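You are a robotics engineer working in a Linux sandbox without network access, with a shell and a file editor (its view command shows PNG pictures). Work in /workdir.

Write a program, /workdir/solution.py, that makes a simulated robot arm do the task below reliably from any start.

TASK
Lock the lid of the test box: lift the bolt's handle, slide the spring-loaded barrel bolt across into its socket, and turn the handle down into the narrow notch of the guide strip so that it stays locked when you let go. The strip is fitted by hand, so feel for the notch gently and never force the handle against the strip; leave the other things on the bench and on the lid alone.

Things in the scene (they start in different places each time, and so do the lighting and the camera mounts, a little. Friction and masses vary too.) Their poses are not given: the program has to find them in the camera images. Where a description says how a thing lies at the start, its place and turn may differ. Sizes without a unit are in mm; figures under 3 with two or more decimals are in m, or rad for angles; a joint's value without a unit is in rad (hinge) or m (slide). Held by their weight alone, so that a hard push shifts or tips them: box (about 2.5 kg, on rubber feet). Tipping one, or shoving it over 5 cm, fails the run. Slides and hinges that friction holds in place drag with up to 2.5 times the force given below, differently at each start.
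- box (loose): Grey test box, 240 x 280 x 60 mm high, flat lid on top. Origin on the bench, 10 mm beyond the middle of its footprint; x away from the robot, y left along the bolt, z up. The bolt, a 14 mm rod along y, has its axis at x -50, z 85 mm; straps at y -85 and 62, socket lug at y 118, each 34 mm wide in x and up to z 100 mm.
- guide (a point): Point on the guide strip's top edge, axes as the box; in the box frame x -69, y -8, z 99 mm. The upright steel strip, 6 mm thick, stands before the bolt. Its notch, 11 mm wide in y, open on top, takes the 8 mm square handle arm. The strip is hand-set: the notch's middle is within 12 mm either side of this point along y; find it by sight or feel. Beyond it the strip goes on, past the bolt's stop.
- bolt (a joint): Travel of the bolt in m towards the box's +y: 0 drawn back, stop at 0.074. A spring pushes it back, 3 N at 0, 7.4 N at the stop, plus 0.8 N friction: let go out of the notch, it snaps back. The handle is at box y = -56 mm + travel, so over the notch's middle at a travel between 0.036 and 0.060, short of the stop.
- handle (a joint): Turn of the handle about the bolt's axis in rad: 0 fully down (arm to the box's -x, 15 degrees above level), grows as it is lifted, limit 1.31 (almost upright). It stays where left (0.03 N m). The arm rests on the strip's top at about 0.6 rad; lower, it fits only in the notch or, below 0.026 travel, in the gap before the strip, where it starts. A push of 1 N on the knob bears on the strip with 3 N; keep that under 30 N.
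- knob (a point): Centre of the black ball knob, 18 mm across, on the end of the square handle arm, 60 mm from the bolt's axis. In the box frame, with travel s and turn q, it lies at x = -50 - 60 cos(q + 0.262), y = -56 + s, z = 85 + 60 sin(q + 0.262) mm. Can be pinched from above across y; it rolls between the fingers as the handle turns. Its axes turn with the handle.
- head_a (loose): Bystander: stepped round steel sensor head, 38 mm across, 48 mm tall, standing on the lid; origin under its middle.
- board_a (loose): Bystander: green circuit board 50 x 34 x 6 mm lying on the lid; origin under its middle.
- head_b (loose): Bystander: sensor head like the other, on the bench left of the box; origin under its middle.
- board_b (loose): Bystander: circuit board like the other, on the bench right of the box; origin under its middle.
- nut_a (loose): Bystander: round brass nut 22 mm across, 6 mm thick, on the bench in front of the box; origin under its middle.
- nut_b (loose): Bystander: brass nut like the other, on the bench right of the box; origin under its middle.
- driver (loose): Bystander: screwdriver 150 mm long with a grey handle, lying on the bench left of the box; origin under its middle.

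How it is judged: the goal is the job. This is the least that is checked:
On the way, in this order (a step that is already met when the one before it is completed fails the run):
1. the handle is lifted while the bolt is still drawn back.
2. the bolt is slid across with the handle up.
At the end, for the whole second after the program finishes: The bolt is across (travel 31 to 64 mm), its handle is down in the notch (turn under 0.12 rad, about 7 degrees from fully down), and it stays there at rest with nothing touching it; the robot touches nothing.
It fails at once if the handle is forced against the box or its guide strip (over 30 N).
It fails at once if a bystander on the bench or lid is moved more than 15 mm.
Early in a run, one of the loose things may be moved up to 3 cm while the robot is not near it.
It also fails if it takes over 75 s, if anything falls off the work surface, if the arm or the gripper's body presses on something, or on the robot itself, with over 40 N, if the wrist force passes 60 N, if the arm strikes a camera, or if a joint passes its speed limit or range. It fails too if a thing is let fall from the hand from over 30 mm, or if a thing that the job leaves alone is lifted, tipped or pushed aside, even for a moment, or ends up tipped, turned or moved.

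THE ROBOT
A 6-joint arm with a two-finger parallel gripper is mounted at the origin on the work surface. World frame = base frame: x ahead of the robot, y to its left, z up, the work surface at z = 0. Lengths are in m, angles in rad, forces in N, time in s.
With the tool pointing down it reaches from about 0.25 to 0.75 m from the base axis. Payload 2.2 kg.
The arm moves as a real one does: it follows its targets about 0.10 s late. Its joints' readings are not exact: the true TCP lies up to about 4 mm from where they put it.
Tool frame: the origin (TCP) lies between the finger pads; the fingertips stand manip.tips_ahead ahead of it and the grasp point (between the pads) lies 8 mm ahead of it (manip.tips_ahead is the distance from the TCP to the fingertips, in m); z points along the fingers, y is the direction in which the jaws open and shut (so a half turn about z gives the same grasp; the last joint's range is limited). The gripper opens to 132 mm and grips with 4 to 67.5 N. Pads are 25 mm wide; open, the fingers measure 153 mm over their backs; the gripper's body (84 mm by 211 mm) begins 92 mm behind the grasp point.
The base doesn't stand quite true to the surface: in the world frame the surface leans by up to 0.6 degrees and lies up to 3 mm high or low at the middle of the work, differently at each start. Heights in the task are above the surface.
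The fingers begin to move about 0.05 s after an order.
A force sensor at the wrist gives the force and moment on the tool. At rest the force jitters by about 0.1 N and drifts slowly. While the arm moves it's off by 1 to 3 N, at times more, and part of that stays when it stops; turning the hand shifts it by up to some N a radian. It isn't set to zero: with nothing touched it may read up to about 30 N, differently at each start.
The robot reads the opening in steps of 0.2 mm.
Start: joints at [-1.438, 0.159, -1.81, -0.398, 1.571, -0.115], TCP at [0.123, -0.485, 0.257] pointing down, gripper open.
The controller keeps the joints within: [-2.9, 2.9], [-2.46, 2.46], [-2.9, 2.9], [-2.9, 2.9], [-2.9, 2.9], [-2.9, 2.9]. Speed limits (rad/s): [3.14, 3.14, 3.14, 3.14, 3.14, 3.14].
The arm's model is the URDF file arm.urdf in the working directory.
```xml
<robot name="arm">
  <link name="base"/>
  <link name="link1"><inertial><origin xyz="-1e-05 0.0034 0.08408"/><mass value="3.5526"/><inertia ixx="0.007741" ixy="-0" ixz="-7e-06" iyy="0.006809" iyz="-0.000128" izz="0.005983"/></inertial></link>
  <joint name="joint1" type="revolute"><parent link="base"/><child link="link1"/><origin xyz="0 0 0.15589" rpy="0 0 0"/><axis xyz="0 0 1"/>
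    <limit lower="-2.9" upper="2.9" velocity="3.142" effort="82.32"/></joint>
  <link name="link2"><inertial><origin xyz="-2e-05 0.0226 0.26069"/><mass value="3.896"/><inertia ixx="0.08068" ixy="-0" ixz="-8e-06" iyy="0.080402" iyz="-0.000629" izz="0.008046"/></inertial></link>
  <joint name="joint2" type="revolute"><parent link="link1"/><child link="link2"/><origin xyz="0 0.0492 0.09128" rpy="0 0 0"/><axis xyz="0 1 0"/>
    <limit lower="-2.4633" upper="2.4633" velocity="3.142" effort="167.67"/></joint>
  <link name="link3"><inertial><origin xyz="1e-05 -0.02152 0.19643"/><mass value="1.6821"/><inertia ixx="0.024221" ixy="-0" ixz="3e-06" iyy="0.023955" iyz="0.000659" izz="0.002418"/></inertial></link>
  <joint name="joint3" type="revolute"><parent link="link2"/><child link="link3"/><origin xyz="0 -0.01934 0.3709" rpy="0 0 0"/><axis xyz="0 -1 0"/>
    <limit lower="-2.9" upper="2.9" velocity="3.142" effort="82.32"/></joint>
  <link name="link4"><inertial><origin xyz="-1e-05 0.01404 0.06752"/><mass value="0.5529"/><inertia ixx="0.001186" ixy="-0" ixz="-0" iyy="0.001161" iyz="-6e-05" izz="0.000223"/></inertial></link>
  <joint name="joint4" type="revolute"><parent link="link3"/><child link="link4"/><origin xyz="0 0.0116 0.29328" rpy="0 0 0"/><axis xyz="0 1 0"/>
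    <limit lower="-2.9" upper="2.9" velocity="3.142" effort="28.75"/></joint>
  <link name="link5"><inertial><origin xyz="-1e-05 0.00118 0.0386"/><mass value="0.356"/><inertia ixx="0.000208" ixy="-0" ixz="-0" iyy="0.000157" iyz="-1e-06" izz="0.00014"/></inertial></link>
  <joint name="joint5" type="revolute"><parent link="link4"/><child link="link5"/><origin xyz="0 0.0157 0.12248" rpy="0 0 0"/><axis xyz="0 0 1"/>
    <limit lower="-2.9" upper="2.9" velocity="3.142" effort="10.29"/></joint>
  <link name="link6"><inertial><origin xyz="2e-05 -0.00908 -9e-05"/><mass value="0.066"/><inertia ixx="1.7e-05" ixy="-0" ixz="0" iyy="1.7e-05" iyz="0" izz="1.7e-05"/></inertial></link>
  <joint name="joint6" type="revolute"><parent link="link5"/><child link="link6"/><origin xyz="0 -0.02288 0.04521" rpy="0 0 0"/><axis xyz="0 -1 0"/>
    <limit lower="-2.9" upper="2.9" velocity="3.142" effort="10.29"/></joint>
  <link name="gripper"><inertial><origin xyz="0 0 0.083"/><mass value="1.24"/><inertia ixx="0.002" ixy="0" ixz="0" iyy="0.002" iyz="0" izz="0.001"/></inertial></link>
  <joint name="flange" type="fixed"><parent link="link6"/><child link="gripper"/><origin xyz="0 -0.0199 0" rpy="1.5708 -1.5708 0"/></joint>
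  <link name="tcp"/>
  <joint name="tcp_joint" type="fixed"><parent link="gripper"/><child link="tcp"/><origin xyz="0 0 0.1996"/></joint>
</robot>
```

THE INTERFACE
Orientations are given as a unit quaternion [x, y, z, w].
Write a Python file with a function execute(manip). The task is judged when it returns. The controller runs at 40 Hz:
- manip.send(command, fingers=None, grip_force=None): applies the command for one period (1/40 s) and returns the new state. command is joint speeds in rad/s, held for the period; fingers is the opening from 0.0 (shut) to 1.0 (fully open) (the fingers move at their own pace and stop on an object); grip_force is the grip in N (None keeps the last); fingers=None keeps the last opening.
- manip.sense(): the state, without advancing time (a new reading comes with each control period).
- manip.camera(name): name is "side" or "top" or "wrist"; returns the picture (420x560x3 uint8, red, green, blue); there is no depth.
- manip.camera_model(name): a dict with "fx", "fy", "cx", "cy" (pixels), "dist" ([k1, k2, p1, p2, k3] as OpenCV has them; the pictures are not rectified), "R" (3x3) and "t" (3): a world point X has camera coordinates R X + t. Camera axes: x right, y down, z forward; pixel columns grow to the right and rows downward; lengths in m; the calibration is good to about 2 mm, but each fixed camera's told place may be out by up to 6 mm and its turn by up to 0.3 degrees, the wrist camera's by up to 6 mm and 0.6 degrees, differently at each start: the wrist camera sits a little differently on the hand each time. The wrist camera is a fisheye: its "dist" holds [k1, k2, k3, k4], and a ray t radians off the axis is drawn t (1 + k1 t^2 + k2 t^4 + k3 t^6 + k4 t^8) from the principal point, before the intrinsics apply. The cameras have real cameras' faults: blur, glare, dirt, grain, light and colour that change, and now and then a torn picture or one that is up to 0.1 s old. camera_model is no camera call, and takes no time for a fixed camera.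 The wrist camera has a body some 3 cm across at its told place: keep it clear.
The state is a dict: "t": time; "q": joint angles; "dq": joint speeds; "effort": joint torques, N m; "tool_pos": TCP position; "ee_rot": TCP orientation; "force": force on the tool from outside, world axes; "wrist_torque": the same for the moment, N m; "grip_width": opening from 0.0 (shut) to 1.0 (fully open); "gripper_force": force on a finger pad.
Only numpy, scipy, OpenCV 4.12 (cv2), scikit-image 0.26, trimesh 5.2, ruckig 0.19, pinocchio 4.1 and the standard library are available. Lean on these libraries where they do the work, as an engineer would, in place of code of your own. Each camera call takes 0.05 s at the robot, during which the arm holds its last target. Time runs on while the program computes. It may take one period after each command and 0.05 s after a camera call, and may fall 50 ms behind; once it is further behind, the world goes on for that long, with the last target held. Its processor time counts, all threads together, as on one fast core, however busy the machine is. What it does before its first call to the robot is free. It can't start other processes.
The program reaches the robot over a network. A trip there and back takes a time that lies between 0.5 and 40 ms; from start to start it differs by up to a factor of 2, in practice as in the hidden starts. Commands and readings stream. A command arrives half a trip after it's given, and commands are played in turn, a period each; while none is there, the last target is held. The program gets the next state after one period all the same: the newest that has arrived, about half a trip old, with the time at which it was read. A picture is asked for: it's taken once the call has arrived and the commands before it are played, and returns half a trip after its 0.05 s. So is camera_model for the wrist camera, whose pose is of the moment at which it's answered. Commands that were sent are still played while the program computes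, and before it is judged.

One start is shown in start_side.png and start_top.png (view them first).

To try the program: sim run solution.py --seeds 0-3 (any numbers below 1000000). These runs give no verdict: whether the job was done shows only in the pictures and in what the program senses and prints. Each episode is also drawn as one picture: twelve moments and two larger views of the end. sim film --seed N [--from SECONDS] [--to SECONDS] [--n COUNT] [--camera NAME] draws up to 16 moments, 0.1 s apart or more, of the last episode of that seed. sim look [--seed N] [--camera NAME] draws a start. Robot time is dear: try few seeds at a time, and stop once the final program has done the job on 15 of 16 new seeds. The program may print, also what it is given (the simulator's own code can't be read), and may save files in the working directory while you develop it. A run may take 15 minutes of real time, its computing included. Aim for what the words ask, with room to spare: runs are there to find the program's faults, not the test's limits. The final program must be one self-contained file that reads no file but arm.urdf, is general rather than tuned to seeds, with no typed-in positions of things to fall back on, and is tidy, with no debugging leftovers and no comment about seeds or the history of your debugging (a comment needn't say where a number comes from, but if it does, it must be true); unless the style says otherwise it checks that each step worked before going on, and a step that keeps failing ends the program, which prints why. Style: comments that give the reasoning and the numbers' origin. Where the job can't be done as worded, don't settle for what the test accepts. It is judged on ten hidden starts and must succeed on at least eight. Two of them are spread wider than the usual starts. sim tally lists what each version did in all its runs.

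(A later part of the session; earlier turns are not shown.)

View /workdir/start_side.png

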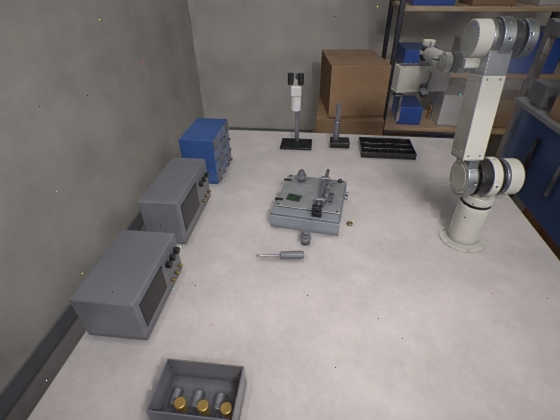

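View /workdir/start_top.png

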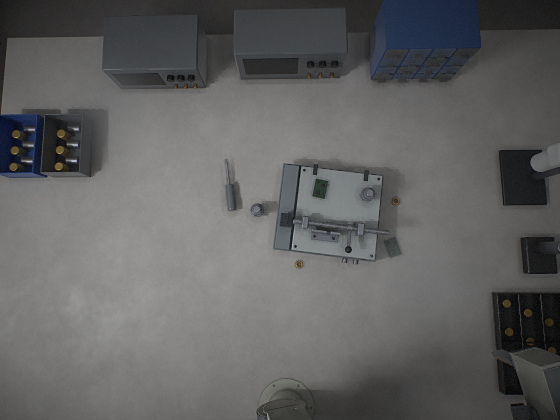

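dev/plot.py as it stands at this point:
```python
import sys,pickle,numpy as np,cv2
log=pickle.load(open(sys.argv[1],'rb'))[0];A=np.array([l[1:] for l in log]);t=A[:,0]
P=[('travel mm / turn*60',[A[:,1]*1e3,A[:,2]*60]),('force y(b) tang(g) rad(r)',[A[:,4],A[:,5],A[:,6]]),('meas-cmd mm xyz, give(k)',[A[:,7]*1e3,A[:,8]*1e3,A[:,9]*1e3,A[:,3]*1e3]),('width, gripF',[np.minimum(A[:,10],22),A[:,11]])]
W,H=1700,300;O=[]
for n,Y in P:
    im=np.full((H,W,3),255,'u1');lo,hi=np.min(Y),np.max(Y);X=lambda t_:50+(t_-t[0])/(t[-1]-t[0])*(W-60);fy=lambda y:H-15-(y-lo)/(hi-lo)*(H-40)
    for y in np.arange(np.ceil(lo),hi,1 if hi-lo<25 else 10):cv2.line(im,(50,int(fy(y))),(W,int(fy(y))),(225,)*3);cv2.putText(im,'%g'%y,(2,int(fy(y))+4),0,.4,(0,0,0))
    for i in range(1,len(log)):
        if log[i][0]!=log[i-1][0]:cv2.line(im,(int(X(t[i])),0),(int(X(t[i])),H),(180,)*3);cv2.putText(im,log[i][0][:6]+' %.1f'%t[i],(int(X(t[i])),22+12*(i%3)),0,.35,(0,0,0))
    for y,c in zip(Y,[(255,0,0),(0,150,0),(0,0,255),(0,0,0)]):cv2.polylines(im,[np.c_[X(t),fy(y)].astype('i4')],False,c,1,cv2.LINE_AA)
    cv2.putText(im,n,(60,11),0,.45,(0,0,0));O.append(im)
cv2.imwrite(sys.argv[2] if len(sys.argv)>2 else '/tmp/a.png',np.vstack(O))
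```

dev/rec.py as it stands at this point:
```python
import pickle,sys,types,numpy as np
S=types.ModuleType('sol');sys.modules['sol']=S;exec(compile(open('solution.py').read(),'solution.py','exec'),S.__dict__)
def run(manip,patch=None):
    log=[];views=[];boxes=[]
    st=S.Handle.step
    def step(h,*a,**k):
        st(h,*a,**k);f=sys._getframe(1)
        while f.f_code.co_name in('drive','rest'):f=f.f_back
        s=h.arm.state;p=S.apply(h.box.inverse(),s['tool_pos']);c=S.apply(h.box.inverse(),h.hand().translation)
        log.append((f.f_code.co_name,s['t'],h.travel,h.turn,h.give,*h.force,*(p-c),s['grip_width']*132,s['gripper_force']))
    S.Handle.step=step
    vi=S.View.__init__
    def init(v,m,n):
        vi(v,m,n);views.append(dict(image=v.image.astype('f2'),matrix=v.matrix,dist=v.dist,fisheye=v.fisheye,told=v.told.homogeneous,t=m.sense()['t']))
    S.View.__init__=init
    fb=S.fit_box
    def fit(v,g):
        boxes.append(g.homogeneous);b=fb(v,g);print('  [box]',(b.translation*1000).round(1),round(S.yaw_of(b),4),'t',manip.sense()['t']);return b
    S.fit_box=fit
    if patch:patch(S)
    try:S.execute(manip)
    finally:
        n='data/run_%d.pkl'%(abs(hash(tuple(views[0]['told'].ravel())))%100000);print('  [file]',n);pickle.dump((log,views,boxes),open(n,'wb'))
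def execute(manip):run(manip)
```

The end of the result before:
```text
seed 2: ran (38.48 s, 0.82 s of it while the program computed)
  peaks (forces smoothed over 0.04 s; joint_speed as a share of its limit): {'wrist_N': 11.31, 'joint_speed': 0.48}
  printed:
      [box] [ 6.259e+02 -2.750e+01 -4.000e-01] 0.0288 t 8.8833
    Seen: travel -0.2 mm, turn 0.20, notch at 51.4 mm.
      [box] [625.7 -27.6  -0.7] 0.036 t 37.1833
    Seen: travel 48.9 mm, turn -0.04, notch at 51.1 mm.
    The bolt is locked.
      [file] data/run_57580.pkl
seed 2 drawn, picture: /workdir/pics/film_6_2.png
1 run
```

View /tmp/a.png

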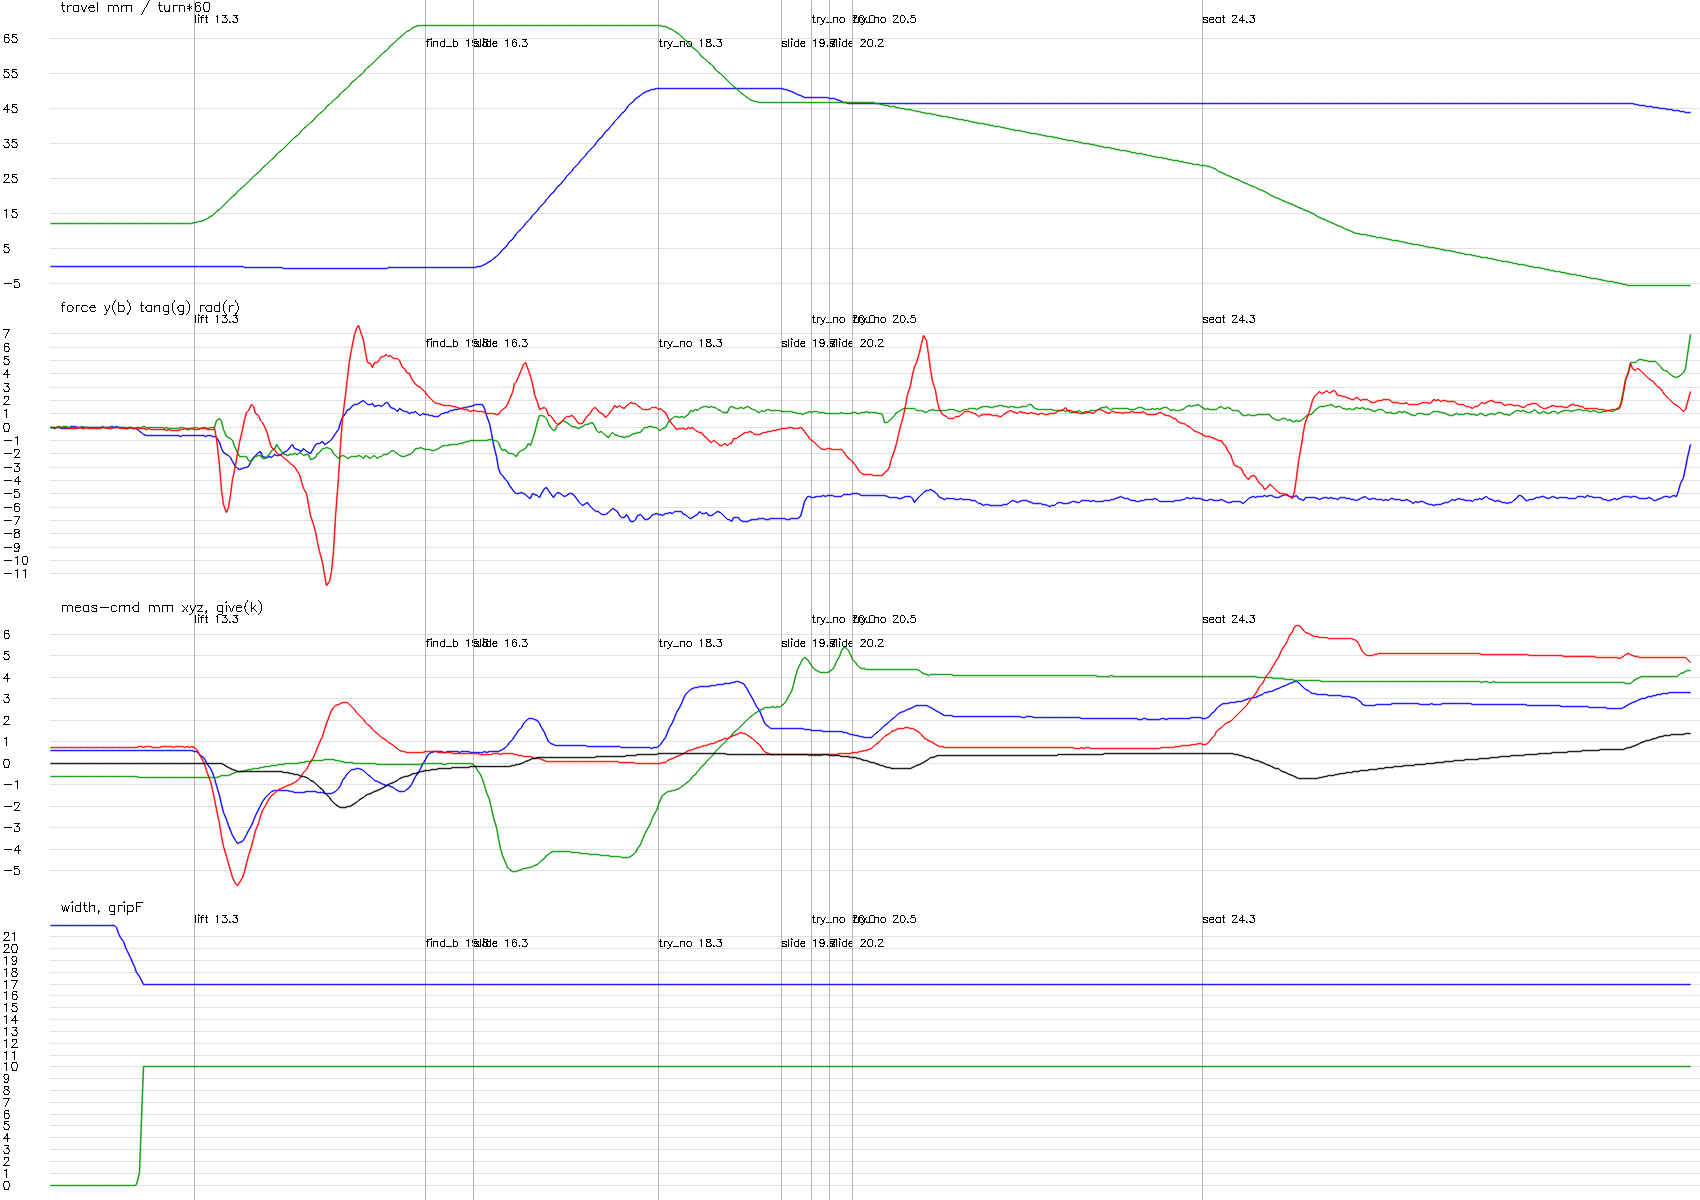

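```bash
cd /workdir; sed -i "s/s\['gripper_force'\]))/s['gripper_force'],*s['q'],*h.arm.target,*s['effort']))/" dev/rec.py
cat > dev/plotj.py <<'E'
s=open('dev/plot.py').read()
s=s.replace("W,H=1700,300","P=[('j%d meas(b) target(r) mrad'%(j+1),[A[:,12+j]*1e3-A[0,18+j]*1e3,A[:,18+j]*1e3-A[0,18+j]*1e3]) for j in (0,1)]+[('err j1 j2 j3 j4 (delay 4)',[(A[:,12+j]-np.r_[A[:5,18+j]*0+A[0,18+j],A[:-5,18+j]])*1e3 for j in range(4)]),('effort',[A[:,24+j]-A[0,24+j] for j in range(4)])];W,H=1700,330")
exec(s)
E
sim run dev/rec.py --seeds 3 | tee /tmp/o; f=$(grep -o 'data/run.*pkl' /tmp/o|head -1); python3 dev/plot.py $f; python3 dev/plotj.py $f /tmp/b.png
```

View /tmp/a.png

View /tmp/b.png

```text
seed 3: ran (37.4 s, 0.87 s of it while the program computed)
  peaks (forces smoothed over 0.04 s; joint_speed as a share of its limit): {'wrist_N': 14.32, 'joint_speed': 0.48}
  printed:
      [box] [5.467e+02 2.100e+00 4.000e-01] 0.3418 t 8.875
    Seen: travel -0.2 mm, turn 0.15, notch at 38.5 mm.
      [box] [5.448e+02 3.200e+00 5.000e-01] 0.3426 t 36.0417
    Seen: travel 36.6 mm, turn -0.02, notch at 38.0 mm.
    The bolt is locked.
      [file] data/run_45048.pkl
seed 3 drawn, picture: /workdir/pics/film_7_3.png
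1 run
```

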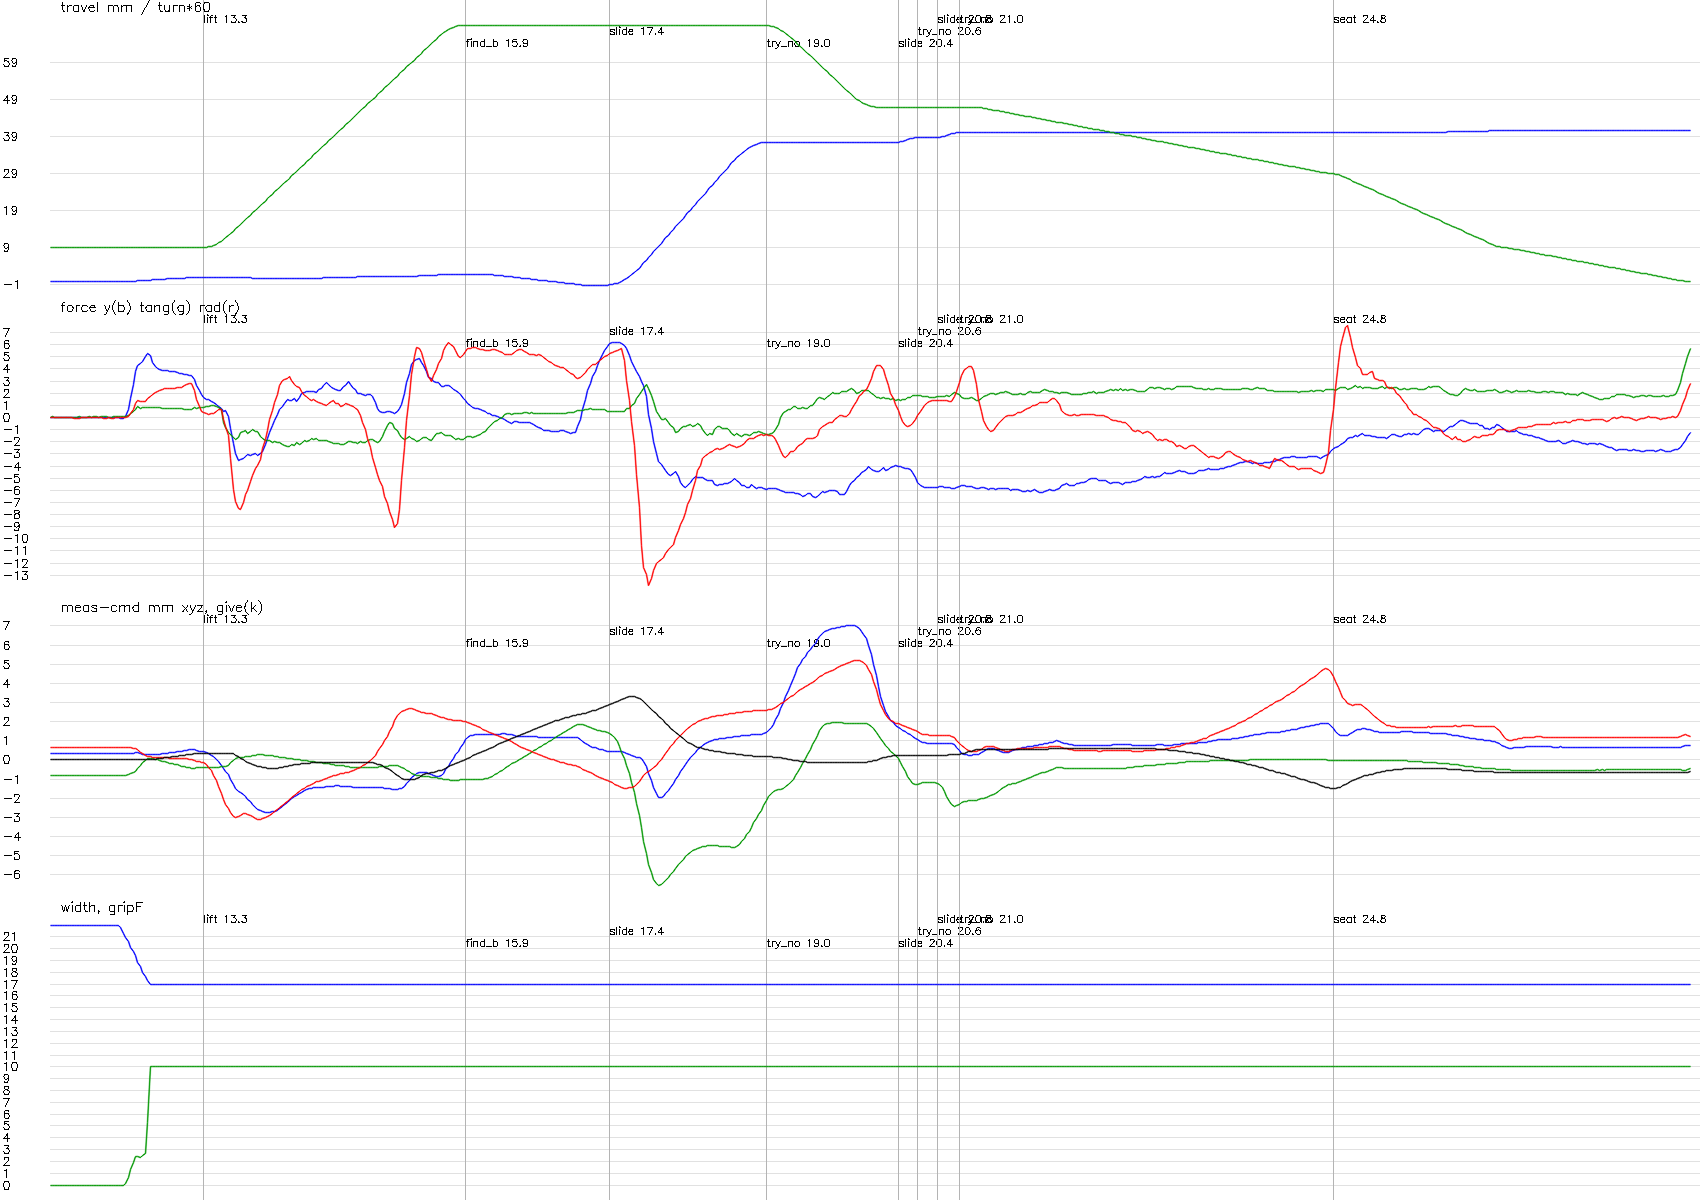

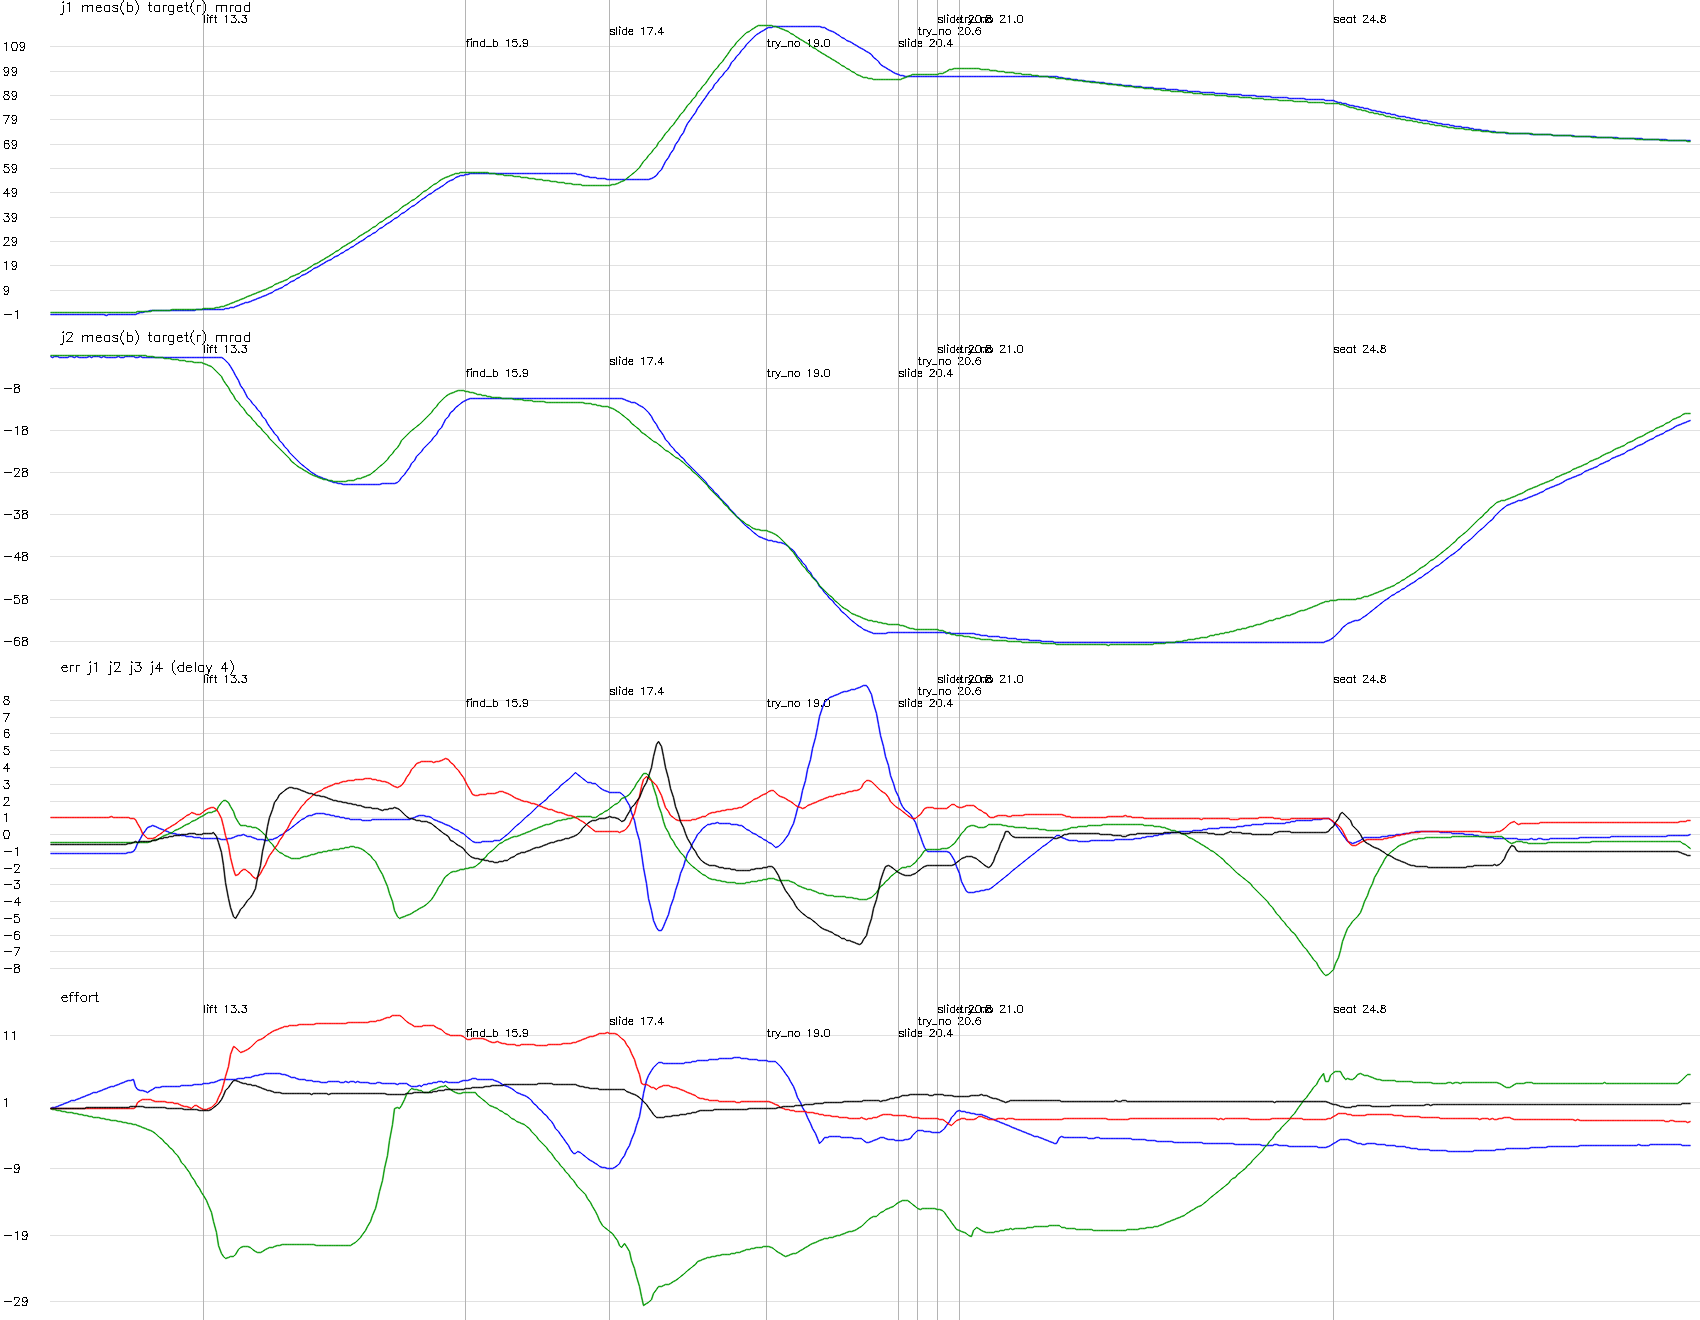

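```bash
cd /workdir; cat > dev/ident.py <<'E'
import pickle,sys,types,numpy as np
S=types.ModuleType('sol');sys.modules['sol']=S;exec(compile(open('solution.py').read(),'solution.py','exec'),S.__dict__)
def execute(m):
    a=S.Arm(m);a.move(S.pose([.5,0,.25],0)*S.pin.SE3(S.DOWN,np.zeros(3)));L=[]
    for v,T in((0,.5),(.05,1.5),(0,2),(-.008,3),(0,1),(.008,2.5),(-.05,1),(0,1.5),(.2,.025),(0,1.5),(-.4,.025),(0,1.5),(.002,3)):
        for i in range(round(T*40)):
            a.step(a.target+v/40);s=a.state;L.append(np.r_[s['t'],a.target,s['q'],s['effort'],s['force']])
    np.save('data/ident.npy',L)
E
sim run dev/ident.py --seeds 2; cat > dev/ploti.py <<'E'
import numpy as np,cv2
A=np.load('data/ident.npy');log=[('a',)]*len(A);t=A[:,0];import sys
s=open('dev/plot.py').read();s=s[s.index('W,H=1700'):].replace('300','250',1)
P=[('target',[(A[:,1]-A[0,1])*1e3]+[(A[:,7+j]-A[0,1+j])*1e3 for j in range(2)]),('err 1-3',[(A[:,7+j]-np.r_[[A[0,1+j]]*4,A[:-4,1+j]])*1e3 for j in range(3)]),('err 4-6',[(A[:,7+j]-np.r_[[A[0,1+j]]*4,A[:-4,1+j]])*1e3 for j in range(3,6)]),('eff1-3',[A[:,13+j]-A[:,13+j].mean() for j in range(3)]),('eff4-6',[A[:,13+j]-A[:,13+j].mean() for j in range(3,6)]),('F',[A[:,19+j]-A[0,19+j] for j in range(3)])]
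exec(s)
E
python3 dev/ploti.py
```

View /tmp/a.png

```text
seed 2: ran (22.31 s)
  peaks (forces smoothed over 0.04 s; joint_speed as a share of its limit): {'wrist_N': 2.07, 'joint_speed': 0.48}
seed 2 drawn, picture: /workdir/pics/film_8_2.png
1 run
```

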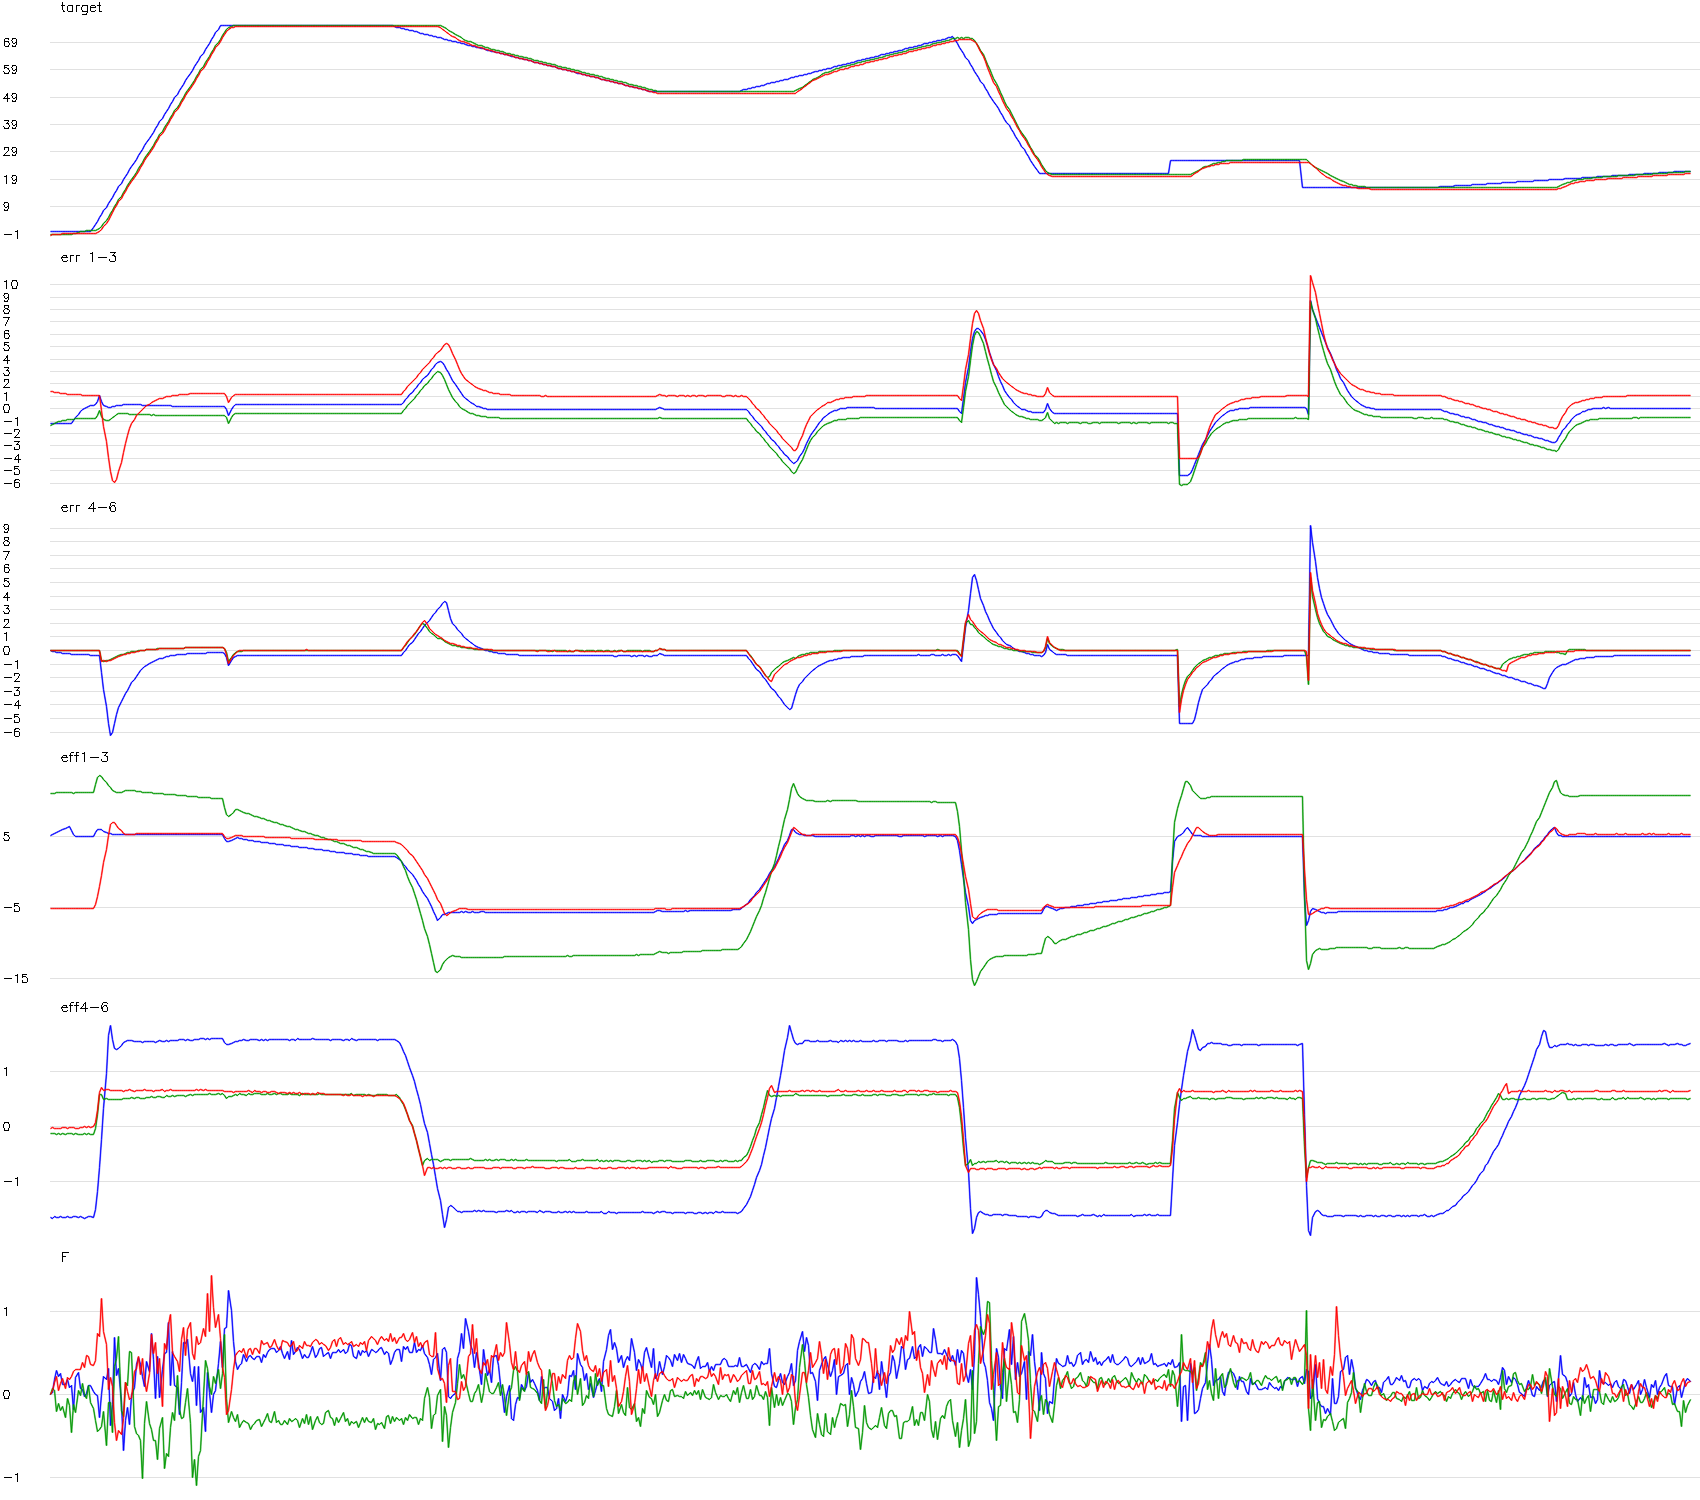

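```bash
cd /workdir; cat > dev/fit.py <<'E'
import numpy as np,pickle
np.set_printoptions(precision=2,suppress=True,linewidth=200)
A=np.load('data/ident.npy');n=len(A)
for j in range(6):
    q=A[:,7+j];best=[]
    for d in range(0,7):
        tg=np.r_[[A[0,1+j]]*d,A[:n-d,1+j]];e=tg-q;e-=np.median(e);X=np.c_[np.ones(n),e,np.cumsum(e)/40,np.gradient(tg)*40,np.gradient(q)*40,q-q[0],np.arange(n)]
        c,r=np.linalg.lstsq(X,A[:,13+j],rcond=None)[:2];best.append((np.sqrt(r[0]/n),d,c[1:5]))
    print(j,min(best,key=lambda b:b[0]))
log=pickle.load(open('data/run_45048.pkl','rb'))[0];B=np.array([l[1:] for l in log]);n=len(B)
for j,Kp in((0,1200),(1,2500)):
  e=np.r_[[B[0,18+j]]*4,B[:-4,18+j]]-B[:,12+j]
  if j==0:
    for i in range(250,400,4):print(round(B[i,0],2),'F',np.linalg.norm(B[i,4:7]).round(1),B[i,4:7],'e',(e[i]*1e3).round(2),'eff',B[i,24+j].round(2))
E
python3 dev/fit.py
```

```text
0 (np.float64(0.303976371529164), 1, array([ 841.08, 4556.58,    0.89,  -74.33]))
1 (np.float64(0.3884913802074923), 1, array([1666.12, 9339.66,  -10.88, -132.49]))
2 (np.float64(0.1303632353321457), 1, array([ 763.47, 4658.29,   -9.64,  -53.62]))
3 (np.float64(0.06732858397607283), 2, array([ 291.17, 1642.58,    0.8 ,  -13.7 ]))
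4 (np.float64(0.05829042578167947), 2, array([ 239.48, 1585.85,    0.67,  -11.36]))
5 (np.float64(0.06120295834655995), 2, array([ 245.17, 1582.34,   -0.59,  -10.21]))
17.95 F 12.3 [ -3.85  -0.16 -11.68] e 6.98 eff 7.8
18.05 F 11.7 [ -4.76  -0.7  -10.7 ] e 5.58 eff 7.63
18.15 F 10.4 [-5.39 -0.94 -8.81] e 3.63 eff 7.71
18.25 F 8.6 [-5.34 -0.58 -6.71] e 2.1 eff 7.9
18.35 F 6.4 [-4.95 -0.63 -3.99] e 1.09 eff 8.1
18.45 F 6.1 [-5.19 -1.33 -2.88] e 0.66 eff 8.21
18.55 F 6.2 [-5.54 -0.71 -2.63] e 0.61 eff 8.36
18.65 F 5.9 [-5.35 -1.08 -2.27] e 0.66 eff 8.48
18.75 F 6.0 [-5.34 -1.51 -2.4 ] e 0.74 eff 8.53
18.85 F 6.2 [-5.76 -1.5  -1.77] e 0.89 eff 8.31
18.95 F 6.1 [-5.79 -1.13 -1.5 ] e 0.86 eff 8.19
19.05 F 6.2 [-5.85 -1.4  -1.45] e 0.82 eff 8.01
19.15 F 6.4 [-5.94 -0.54 -2.28] e 0.62 eff 7.6
19.25 F 6.9 [-6.21  0.64 -3.05] e -0.33 eff 5.57
19.35 F 6.8 [-6.28  0.78 -2.38] e -2.05 eff 2.63
19.45 F 6.5 [-6.23  0.77 -1.71] e -4.49 eff -0.5
19.55 F 6.8 [-6.48  1.59 -1.45] e -7.03 eff -3.51
19.65 F 6.3 [-6.09  1.71 -0.51] e -8.68 eff -3.41
19.75 F 6.4 [-6.07  1.94 -0.  ] e -9.01 eff -3.29
19.85 F 6.5 [-6.08  2.17  0.11] e -9.17 eff -3.42
19.95 F 5.5 [-4.96  1.95  1.35] e -9.33 eff -3.57
20.05 F 5.4 [-4.27  2.26  2.33] e -9.43 eff -4.15
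20.15 F 6.4 [-4.44  1.64  4.28] e -7.52 eff -3.7
20.25 F 5.7 [-4.36  1.54  3.38] e -4.76 eff -3.57
20.35 F 4.3 [-3.97  1.42  1.03] e -2.65 eff -3.81
20.45 F 4.5 [-4.17  1.5  -0.64] e -1.46 eff -3.78
20.55 F 5.3 [-4.94  1.82 -0.13] e -0.38 eff -2.64
20.65 F 6.1 [-5.74  1.72  1.02] e 0.99 eff -2.48
20.75 F 6.2 [-5.75  1.68  1.41] e 0.99 eff -2.65
20.85 F 6.1 [-5.73  1.73  1.4 ] e 0.98 eff -2.09
20.95 F 6.5 [-5.89  2.09  1.73] e 1.88 eff 0.09
21.05 F 7.0 [-5.63  1.57  3.93] e 3.39 eff 0.45
21.15 F 7.1 [-5.81  1.57  3.85] e 3.43 eff 0.14
21.25 F 6.1 [-5.81  1.73 -0.22] e 3.3 eff -0.14
21.35 F 6.2 [-5.82  1.94 -1.08] e 2.99 eff -0.8
21.45 F 6.2 [-5.89  2.03 -0.12] e 2.53 eff -1.37
21.55 F 6.3 [-5.95  1.93  0.2 ] e 2.04 eff -1.95
21.65 F 6.4 [-6.07  1.9   0.46] e 1.57 eff -2.51
```

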